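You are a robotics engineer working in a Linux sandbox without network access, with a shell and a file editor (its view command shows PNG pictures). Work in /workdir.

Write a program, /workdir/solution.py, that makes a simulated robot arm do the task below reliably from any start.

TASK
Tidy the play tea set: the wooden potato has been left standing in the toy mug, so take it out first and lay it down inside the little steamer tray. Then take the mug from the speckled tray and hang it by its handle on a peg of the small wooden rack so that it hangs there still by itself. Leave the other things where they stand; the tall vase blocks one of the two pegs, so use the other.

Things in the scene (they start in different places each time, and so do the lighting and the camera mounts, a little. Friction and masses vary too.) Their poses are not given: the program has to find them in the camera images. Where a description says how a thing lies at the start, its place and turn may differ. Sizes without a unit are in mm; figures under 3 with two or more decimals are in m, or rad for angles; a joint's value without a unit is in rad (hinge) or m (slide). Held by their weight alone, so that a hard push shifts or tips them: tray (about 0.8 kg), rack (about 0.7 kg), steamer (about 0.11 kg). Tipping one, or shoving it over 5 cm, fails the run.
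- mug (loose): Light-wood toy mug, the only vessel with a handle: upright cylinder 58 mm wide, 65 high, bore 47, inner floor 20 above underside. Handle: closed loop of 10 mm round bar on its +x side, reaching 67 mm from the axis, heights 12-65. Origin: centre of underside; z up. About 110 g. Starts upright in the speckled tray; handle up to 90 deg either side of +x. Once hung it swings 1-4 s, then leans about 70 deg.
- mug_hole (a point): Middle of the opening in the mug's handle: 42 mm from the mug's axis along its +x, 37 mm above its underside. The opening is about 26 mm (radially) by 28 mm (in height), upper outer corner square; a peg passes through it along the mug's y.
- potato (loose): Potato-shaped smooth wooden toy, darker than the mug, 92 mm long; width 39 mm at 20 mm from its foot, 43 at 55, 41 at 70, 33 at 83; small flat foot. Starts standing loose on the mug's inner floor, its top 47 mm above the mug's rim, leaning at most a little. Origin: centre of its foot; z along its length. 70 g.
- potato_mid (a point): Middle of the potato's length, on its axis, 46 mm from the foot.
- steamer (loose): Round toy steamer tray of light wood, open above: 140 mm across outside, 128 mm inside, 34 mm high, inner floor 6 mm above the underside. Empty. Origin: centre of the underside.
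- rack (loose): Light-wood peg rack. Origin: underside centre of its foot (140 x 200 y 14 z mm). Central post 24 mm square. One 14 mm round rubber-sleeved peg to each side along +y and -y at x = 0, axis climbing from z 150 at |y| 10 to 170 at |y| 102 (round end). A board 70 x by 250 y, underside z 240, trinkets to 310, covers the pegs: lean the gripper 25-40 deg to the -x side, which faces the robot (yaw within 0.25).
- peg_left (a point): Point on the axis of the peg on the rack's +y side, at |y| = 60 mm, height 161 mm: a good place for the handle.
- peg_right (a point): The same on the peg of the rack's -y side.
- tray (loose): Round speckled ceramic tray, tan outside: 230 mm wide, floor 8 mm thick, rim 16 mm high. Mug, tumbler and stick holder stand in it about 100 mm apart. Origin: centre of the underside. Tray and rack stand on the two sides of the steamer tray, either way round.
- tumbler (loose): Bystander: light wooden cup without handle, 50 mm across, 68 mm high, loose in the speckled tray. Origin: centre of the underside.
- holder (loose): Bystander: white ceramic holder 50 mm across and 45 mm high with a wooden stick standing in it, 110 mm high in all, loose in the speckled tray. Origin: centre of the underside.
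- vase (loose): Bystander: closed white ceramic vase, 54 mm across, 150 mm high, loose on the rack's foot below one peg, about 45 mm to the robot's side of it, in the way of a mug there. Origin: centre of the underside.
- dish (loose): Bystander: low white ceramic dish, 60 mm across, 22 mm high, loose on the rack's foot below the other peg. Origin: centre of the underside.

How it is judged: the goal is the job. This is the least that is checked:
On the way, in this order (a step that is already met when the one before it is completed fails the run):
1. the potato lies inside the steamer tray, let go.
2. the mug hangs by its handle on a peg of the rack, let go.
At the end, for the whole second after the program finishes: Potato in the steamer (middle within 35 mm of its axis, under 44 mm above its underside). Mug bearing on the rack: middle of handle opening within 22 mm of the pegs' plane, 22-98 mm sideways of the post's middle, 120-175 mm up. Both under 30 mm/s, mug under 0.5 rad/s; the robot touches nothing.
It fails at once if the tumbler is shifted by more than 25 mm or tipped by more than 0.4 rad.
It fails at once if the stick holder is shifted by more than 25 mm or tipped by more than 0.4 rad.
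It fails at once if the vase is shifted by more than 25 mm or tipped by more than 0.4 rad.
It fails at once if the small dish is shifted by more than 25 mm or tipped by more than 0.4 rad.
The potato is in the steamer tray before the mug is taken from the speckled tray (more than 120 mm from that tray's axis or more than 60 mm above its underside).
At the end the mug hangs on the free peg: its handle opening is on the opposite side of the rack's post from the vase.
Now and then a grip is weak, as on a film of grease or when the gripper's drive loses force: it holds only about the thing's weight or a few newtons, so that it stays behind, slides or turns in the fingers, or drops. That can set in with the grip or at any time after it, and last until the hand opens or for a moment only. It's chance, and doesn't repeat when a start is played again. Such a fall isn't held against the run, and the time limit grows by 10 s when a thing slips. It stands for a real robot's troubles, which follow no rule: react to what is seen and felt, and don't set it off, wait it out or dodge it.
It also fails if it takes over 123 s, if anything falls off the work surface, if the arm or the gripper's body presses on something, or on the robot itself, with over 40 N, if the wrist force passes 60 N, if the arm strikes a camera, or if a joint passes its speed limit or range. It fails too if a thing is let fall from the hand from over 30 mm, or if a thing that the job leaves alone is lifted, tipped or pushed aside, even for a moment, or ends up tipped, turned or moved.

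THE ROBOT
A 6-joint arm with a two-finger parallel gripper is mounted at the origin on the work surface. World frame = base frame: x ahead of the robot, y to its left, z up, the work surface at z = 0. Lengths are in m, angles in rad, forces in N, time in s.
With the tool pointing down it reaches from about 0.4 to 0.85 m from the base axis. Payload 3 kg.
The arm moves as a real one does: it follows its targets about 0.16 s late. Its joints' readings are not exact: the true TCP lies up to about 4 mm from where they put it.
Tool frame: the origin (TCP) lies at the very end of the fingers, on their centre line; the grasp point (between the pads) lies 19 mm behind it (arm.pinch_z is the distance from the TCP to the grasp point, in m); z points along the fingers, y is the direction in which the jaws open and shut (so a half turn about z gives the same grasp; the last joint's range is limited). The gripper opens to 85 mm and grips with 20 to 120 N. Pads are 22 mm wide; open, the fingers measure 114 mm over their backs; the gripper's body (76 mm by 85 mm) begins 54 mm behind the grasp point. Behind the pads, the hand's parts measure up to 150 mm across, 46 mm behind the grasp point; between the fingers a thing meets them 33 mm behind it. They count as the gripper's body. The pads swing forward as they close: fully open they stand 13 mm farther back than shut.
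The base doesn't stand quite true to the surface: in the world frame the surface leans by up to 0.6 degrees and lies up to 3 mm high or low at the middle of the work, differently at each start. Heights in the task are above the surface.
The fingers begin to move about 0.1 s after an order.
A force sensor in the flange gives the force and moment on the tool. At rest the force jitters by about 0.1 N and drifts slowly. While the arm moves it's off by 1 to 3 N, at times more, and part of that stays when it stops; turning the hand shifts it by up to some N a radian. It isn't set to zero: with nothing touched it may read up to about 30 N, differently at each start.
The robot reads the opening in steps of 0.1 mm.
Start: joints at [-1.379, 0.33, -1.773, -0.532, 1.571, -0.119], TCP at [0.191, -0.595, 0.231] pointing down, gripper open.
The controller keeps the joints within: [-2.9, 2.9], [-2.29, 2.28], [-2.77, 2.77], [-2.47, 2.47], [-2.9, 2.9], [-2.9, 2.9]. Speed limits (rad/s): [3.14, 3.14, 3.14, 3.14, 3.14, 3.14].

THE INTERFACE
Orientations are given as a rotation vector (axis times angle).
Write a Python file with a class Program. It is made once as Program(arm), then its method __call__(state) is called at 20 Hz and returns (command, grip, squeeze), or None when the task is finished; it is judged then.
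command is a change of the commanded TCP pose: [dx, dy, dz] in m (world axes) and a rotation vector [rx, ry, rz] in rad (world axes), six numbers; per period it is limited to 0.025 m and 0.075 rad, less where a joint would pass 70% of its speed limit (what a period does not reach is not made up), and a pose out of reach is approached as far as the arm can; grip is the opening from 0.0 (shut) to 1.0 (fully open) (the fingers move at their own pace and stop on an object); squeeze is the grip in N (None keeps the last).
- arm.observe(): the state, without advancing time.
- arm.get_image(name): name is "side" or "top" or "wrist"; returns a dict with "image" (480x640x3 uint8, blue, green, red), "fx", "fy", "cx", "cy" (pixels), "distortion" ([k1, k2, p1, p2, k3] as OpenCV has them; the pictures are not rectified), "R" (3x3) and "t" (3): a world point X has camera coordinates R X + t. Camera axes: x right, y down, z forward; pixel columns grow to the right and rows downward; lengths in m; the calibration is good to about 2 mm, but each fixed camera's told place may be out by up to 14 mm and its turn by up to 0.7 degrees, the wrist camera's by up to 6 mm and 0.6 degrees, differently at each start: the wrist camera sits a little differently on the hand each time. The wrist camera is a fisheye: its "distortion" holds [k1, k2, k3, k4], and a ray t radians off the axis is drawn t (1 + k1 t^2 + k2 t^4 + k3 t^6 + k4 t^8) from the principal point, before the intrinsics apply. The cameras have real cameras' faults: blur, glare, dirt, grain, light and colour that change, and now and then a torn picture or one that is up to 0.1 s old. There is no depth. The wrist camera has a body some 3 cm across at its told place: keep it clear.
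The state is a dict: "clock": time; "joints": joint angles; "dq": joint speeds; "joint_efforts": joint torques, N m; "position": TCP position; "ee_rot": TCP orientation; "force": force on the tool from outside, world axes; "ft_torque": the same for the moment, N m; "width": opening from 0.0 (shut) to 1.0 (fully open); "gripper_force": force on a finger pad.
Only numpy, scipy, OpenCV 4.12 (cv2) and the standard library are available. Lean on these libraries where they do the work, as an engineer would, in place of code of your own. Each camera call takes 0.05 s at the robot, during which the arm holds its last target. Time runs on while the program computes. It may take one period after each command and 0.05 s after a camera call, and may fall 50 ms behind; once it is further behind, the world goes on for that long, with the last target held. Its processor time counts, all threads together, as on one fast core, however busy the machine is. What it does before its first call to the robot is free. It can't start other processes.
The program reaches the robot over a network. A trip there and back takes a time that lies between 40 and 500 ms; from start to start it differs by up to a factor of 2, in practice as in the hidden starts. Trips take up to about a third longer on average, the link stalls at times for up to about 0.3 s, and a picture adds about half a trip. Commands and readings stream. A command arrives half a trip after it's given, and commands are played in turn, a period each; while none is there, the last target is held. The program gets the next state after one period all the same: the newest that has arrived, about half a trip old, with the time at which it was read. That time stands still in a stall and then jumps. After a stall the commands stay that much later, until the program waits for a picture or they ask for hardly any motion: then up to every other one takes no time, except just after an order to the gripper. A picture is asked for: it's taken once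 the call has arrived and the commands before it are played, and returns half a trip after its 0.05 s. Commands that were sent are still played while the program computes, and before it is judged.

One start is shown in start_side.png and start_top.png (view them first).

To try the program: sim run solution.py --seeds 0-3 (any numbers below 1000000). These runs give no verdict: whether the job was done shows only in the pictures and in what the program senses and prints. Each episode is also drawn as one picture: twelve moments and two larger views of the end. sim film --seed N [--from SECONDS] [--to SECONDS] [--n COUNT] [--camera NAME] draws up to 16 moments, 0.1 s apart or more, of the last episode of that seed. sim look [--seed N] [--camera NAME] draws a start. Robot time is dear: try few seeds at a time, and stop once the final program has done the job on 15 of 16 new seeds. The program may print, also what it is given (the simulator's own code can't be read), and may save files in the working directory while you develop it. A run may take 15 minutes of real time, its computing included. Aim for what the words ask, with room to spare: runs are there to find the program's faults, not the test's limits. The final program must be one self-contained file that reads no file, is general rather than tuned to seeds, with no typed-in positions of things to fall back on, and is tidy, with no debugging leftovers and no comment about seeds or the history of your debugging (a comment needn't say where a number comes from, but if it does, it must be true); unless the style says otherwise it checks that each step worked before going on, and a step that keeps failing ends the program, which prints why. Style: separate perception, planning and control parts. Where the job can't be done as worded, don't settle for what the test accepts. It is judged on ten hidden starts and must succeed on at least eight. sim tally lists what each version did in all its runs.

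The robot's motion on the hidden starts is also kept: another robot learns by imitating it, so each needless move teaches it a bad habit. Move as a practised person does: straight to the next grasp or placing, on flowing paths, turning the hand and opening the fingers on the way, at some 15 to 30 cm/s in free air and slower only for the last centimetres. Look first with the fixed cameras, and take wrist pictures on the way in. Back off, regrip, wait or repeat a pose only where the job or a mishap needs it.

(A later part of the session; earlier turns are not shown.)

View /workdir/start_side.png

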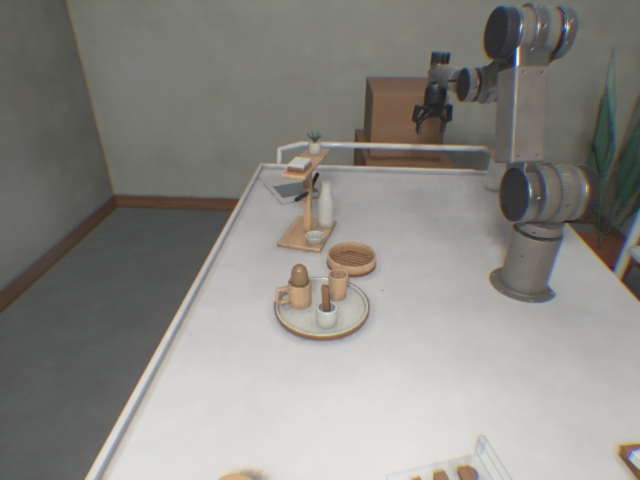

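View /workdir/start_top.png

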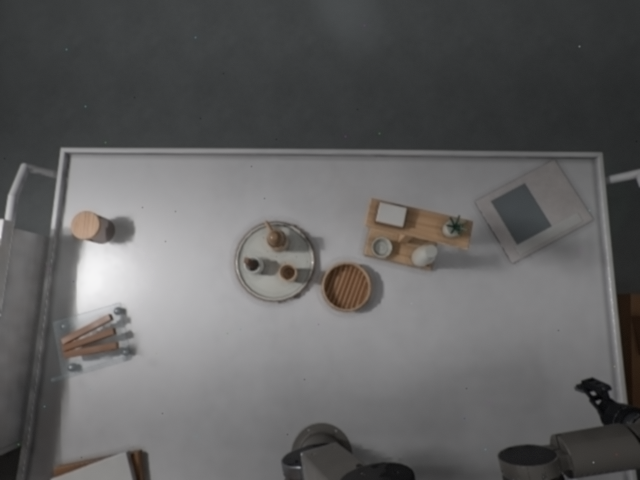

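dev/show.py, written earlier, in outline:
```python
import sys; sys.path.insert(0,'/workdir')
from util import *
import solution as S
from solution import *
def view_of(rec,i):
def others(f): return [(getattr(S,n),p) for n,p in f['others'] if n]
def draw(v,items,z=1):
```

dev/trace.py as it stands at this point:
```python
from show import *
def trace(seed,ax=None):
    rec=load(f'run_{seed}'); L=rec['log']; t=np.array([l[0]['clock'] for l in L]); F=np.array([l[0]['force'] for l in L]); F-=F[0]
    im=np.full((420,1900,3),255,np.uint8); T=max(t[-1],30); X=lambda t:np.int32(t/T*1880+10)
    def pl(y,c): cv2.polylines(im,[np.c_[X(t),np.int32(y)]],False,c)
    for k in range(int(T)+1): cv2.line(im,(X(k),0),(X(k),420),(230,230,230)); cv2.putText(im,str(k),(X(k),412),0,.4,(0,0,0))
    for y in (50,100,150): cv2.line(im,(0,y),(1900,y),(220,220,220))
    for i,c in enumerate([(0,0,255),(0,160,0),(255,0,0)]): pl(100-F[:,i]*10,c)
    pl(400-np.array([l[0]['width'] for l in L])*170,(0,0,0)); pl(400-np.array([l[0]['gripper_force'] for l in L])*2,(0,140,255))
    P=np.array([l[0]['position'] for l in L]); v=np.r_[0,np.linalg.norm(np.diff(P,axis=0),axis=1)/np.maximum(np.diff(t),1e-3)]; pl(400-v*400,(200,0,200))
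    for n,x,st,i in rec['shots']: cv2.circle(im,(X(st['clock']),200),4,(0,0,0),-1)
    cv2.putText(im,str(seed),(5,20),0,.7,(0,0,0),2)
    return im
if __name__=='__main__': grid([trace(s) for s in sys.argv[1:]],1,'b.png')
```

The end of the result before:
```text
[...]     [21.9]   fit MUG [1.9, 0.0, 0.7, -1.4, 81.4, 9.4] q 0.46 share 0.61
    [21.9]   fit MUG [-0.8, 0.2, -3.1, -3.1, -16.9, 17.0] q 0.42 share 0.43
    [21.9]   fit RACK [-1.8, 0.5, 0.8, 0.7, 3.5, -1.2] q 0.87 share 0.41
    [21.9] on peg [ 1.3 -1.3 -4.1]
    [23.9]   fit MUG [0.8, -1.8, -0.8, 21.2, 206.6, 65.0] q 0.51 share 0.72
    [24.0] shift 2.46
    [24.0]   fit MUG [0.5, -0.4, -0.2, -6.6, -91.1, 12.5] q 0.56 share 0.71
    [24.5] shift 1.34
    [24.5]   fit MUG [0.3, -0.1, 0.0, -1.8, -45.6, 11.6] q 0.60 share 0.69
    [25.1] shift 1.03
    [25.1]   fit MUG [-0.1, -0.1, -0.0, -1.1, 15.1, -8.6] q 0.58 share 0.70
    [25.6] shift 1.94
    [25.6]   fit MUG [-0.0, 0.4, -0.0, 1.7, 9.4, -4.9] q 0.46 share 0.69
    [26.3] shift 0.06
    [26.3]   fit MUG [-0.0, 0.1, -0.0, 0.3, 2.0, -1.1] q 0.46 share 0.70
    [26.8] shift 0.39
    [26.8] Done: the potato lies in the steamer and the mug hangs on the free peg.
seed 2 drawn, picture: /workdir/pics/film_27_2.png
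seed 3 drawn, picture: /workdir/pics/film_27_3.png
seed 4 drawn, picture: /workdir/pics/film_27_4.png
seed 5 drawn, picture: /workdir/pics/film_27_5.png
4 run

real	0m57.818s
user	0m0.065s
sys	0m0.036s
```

```bash
cd /workdir/dev; python3 -c "
from show import *
T=[]
for s in (2,3,4,5):
    rec=load(f'run_{s}')
    for i in (4,5,6 if s!=4 else 9):
        v=view_of(rec,i); F=[f for f in rec['fits'] if f['shot']==i]; best={}
        for f in F:
            if f['shape'] not in best or f['quality']>best[f['shape']]['quality']: best[f['shape']]=f
        T.append(draw(v,[(getattr(S,f['shape']),f['pose'],others(f)) for f in best.values()],1))
grid(T,3,'a.png')"; python3 trace.py 2 3 4 5
```

View /workdir/pics/a.png

View /workdir/pics/b.png

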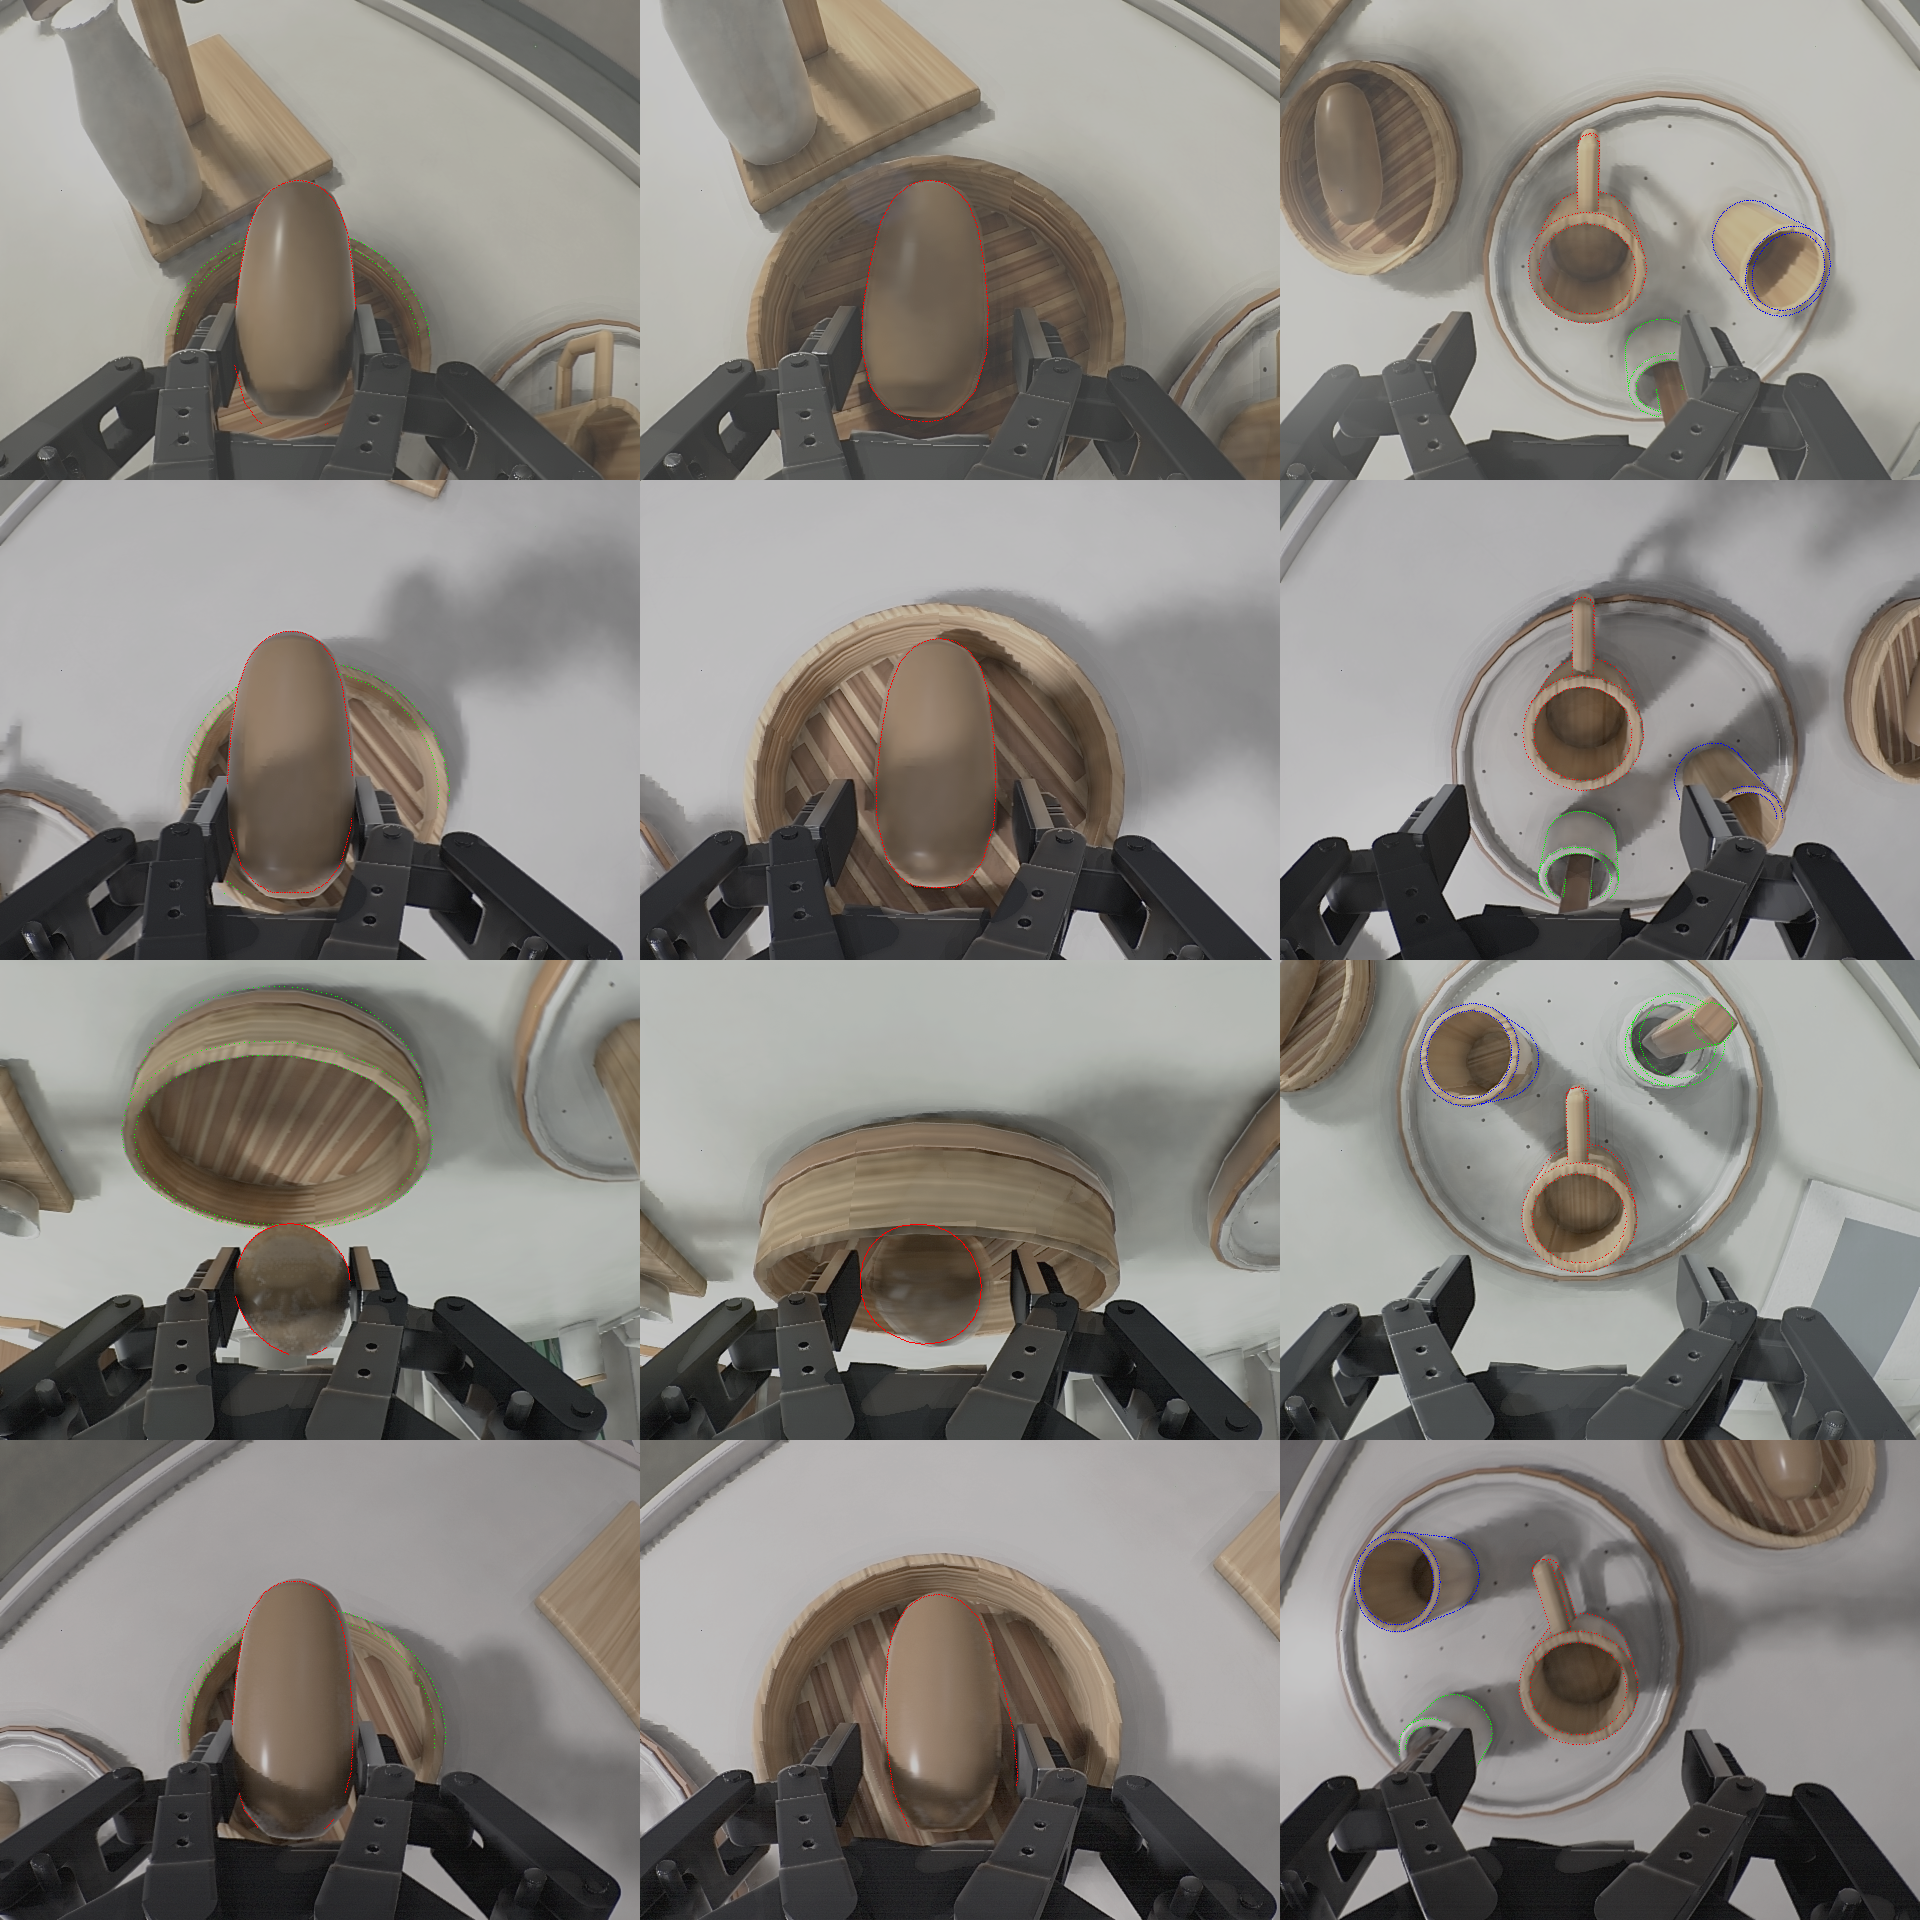

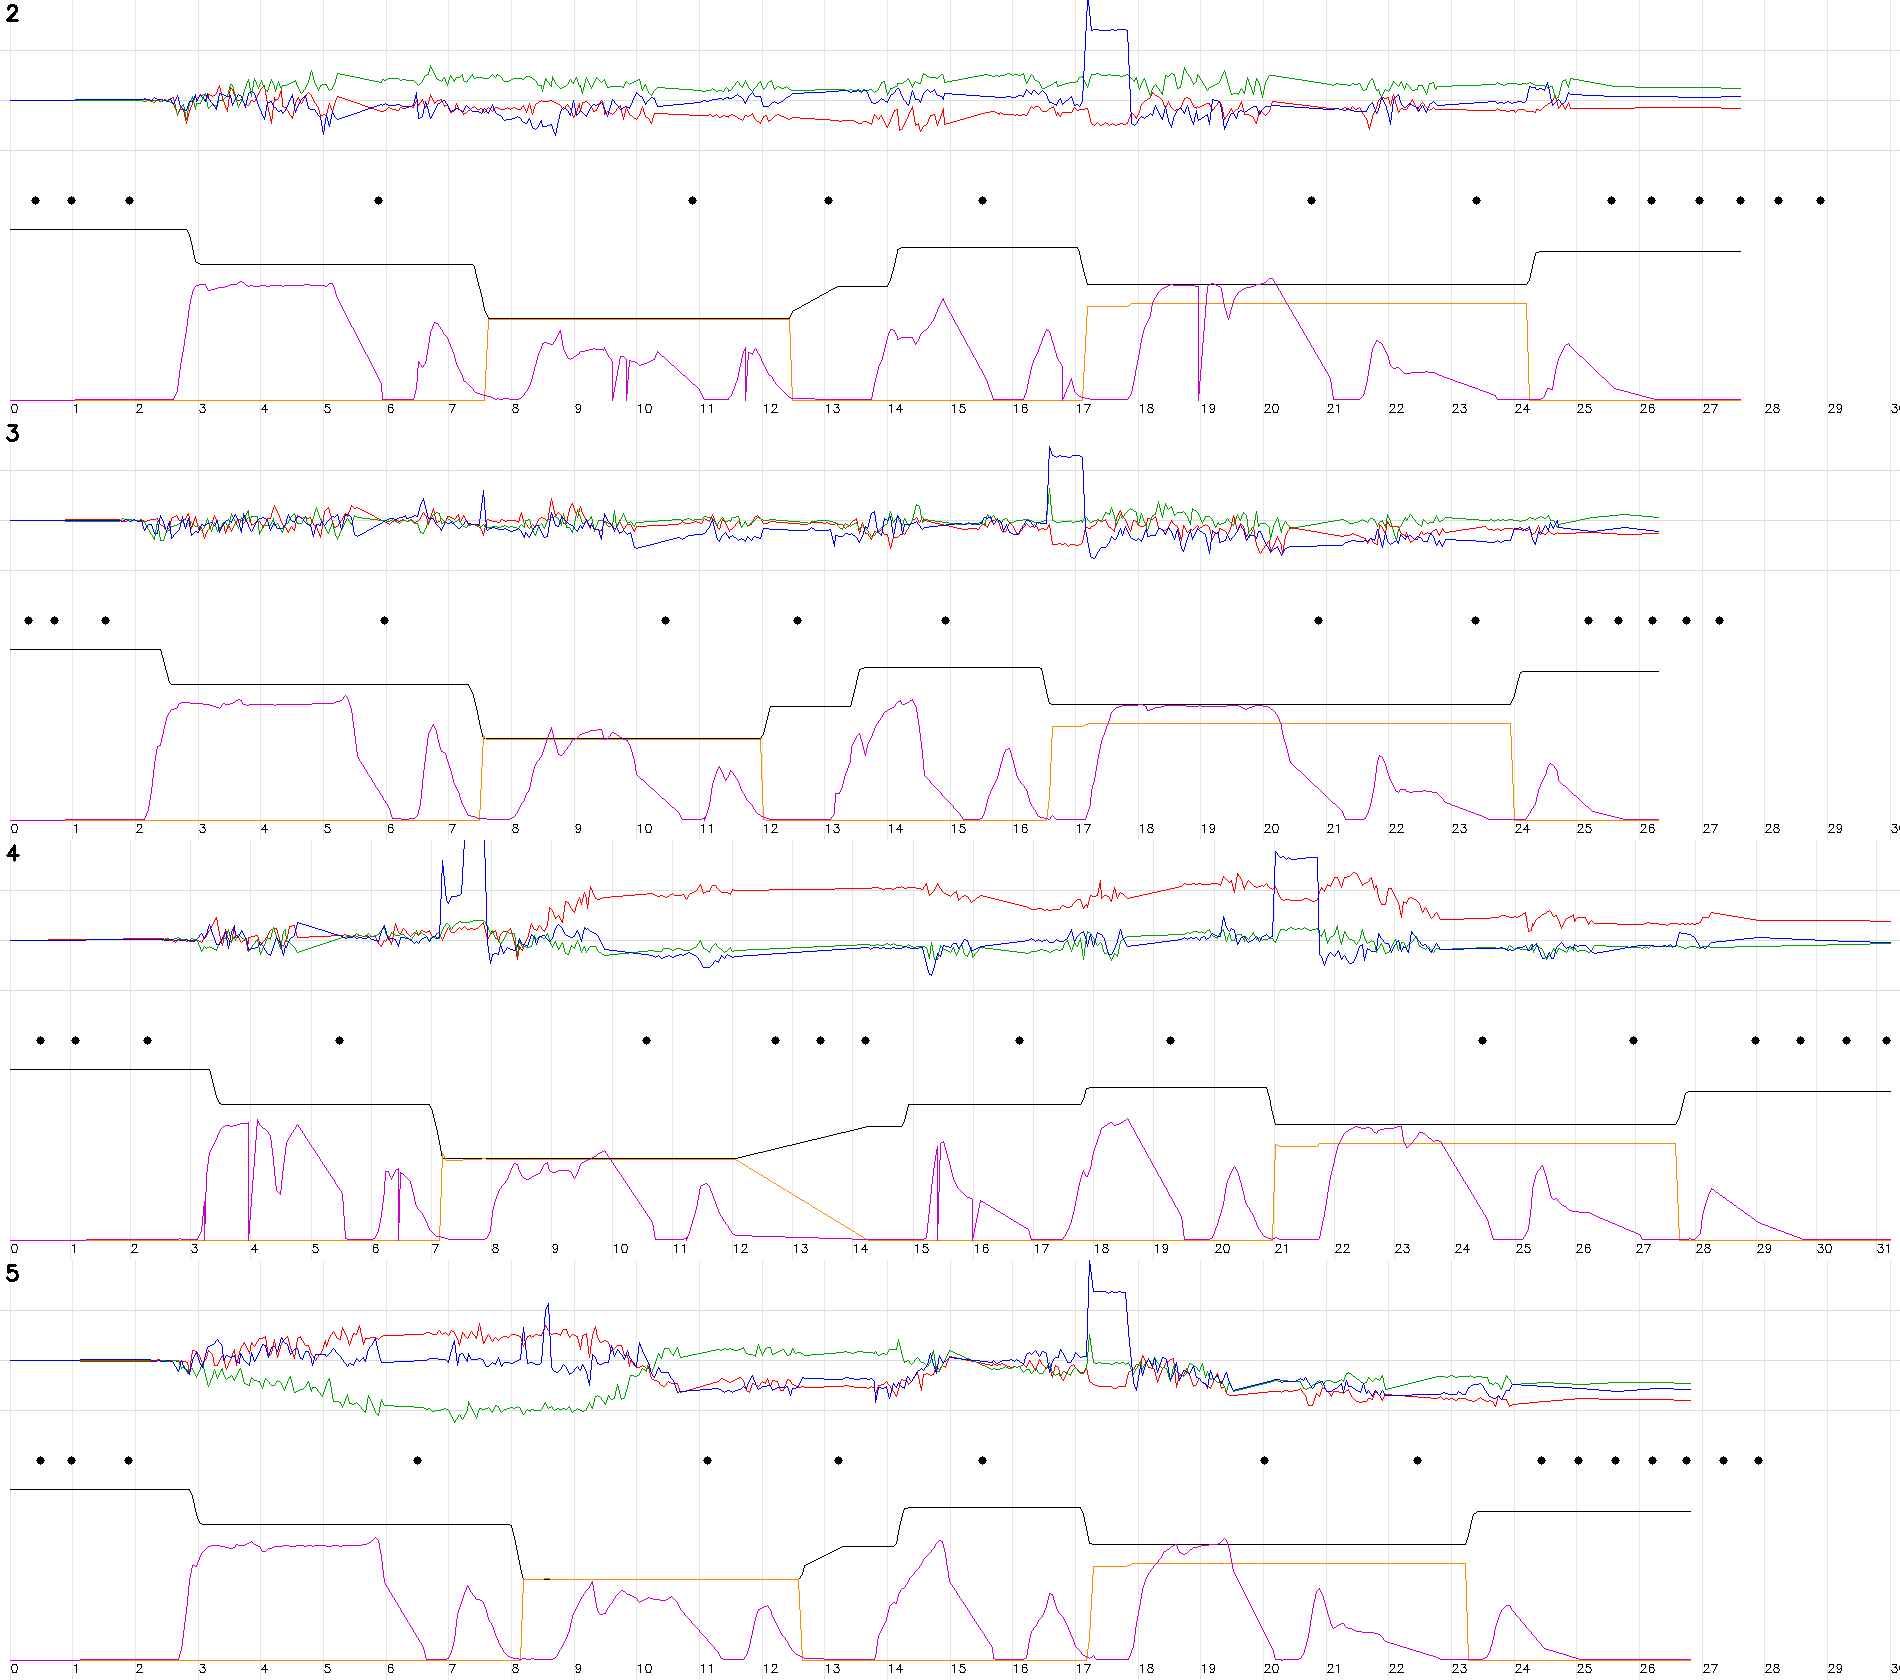

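```bash
cd /workdir/dev; cat > cal.py <<'E'
from show import *
from multiprocessing import Pool
SEEDS=[0,1,2,3,4,5,7]
def cases(shapes):
    out=[]
    for s in SEEDS:
        rec=load(f'run_{s}'); best={}
        for f in rec['fits']:
            if f['hand'] is not None and f['shape'] in shapes:
                k=f['shot']
                if k not in best or f['quality']>best[k]['quality']+.05: best[k]=f
        for k in sorted(best)[:5]:
            f=best[k]
            if f['quality']>0.4: out.append((s,view_of(rec,k),f))
    return out
def pring(r,z,ph): return ring(r,z,16)@Rotation.from_rotvec([0,0,ph]).as_matrix().T
def mug(p,full):
    ro,ri,ph,z0,x1,z1,x2,z2,x3,z3,z4,rb=p
    H=np.array([(27,0,z0),(x1,0,z1),(x2,0,z2),(x3,0,z3),(27,0,z4)])
    so=[Solid(np.vstack([pring(ro,0,ph),pring(ro,65,ph)]))]+[rod(a,b,rb) for a,b in zip(H,H[1:])]
    return Shape(so+(FULL_MUG.solids[-1:] if full else []),[pring(ri,65,ph)])
def rack(p):
    rd,th,r,ye,z0,z1,post=p
    return Shape([block((-70,70),(-100,100),(0,14),rd),block((-post,post),(-post,post),(12,242),rd),block((-35,35),(-125,125),(240,240+th),rd)]+[rod(np.array([0,10*sd,z0]),np.array([0,ye*sd,z1]),r,'dark') for sd in (1,-1)])
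def pot(p,look='plain'): return Shape([turned(list(zip([0,3,10,20,38,55,70,83,89,92],p)),look,count=24)])
def score(v,f,sh):
    g=Fit(v,sh,f['pose'],[.003]*3+[.01]*3,f['about'],others(f),Fit.FINE); o=Outline(v,sh,g.pose,others(f),320); off,tr=o.edge_offsets(3)
    return (tr*np.exp(-(off/1.0)**2)).mean(),g
which=sys.argv[1]
C=cases({'mug':('MUG','FULL_MUG'),'rack':('RACK',),'pot':('POTATO',)}[which])
def total(p):
    sh={'MUG':mug(p,0),'FULL_MUG':mug(p,1)} if which=='mug' else {'RACK':rack(p)} if which=='rack' else {'POTATO':pot(p)}
    return np.mean([score(v,f,sh[f['shape']])[0] for s,v,f in C])
p,steps={'mug':([29,23.5,0,58,60,58,60,30,48,17,17,5],[.4,.4,.196,1.5,1,1.5,1,3,3,1.5,1.5,.3]),'rack':([2,10,7,102,150,170,12],[1,2,.2,1,.7,.7,.4]),'pot':([10,13,17,19.5,21,21.5,20.5,16.5,12,7],[2,1,.6,.4,.4,.4,.4,.6,1,2])}[which]
p=np.array(p,float); steps=np.array(steps,float); b=total(p); print(len(C),b)
with Pool(4) as pool:
  for sc in (1,1,1,.5,.5):
    for i in range(len(p)):
        R=[p+np.eye(len(p))[i]*d*steps[i]*sc for d in (1,-1,2,-2)]; q=pool.map(total,R)
        if max(q)>b+2e-4: p,b=R[int(np.argmax(q))],max(q)
    print(p,round(b,3),flush=True)
E
export OMP_NUM_THREADS=1 OPENBLAS_NUM_THREADS=1; time (python3 cal.py mug; python3 cal.py rack; python3 cal.py pot)
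```

```text
32 0.47675747755451914
[28.6 23.9  0.  58.  58.  59.5 62.  30.  48.  17.  17.   5. ] 0.52
[29.  23.9 -0.2 56.5 58.  59.5 62.  30.  48.  17.  17.   5. ] 0.529
[29.  23.9 -0.2 56.5 58.  59.5 62.  30.  48.  17.  17.   5. ] 0.529
[28.8  23.9  -0.29 56.5  58.   60.25 62.   30.   46.5  17.   17.    5.  ] 0.535
[28.8  23.9  -0.29 56.5  58.   60.25 62.   30.   46.5  17.   17.    5.  ] 0.535
14 0.7215838910726603
[  3.   14.    6.8 102.  150.  170.   11.6] 0.797
[  3.   14.    6.8 102.  150.  170.   11.6] 0.797
[  3.   14.    6.8 102.  150.  170.   11.6] 0.797
[  3.   15.    6.8 102.  150.  170.   11.8] 0.801
[  3.   15.    6.8 102.  150.  170.   11.8] 0.801
17 0.5556748100033528
[10.  13.  17.  19.5 21.4 21.5 20.5 16.5 12.   7. ] 0.558
[10.  13.  17.  19.5 21.4 21.5 20.5 16.5 12.   7. ] 0.558
[10.  13.  17.  19.5 21.4 21.5 20.5 16.5 12.   7. ] 0.558
[10.  13.  17.  19.5 21.2 21.7 20.5 16.8 12.   8. ] 0.578
[10.  13.  17.  19.5 21.2 21.7 20.5 16.8 12.   8. ] 0.578

real	1m8.159s
user	3m48.326s
sys	0m1.129s
```

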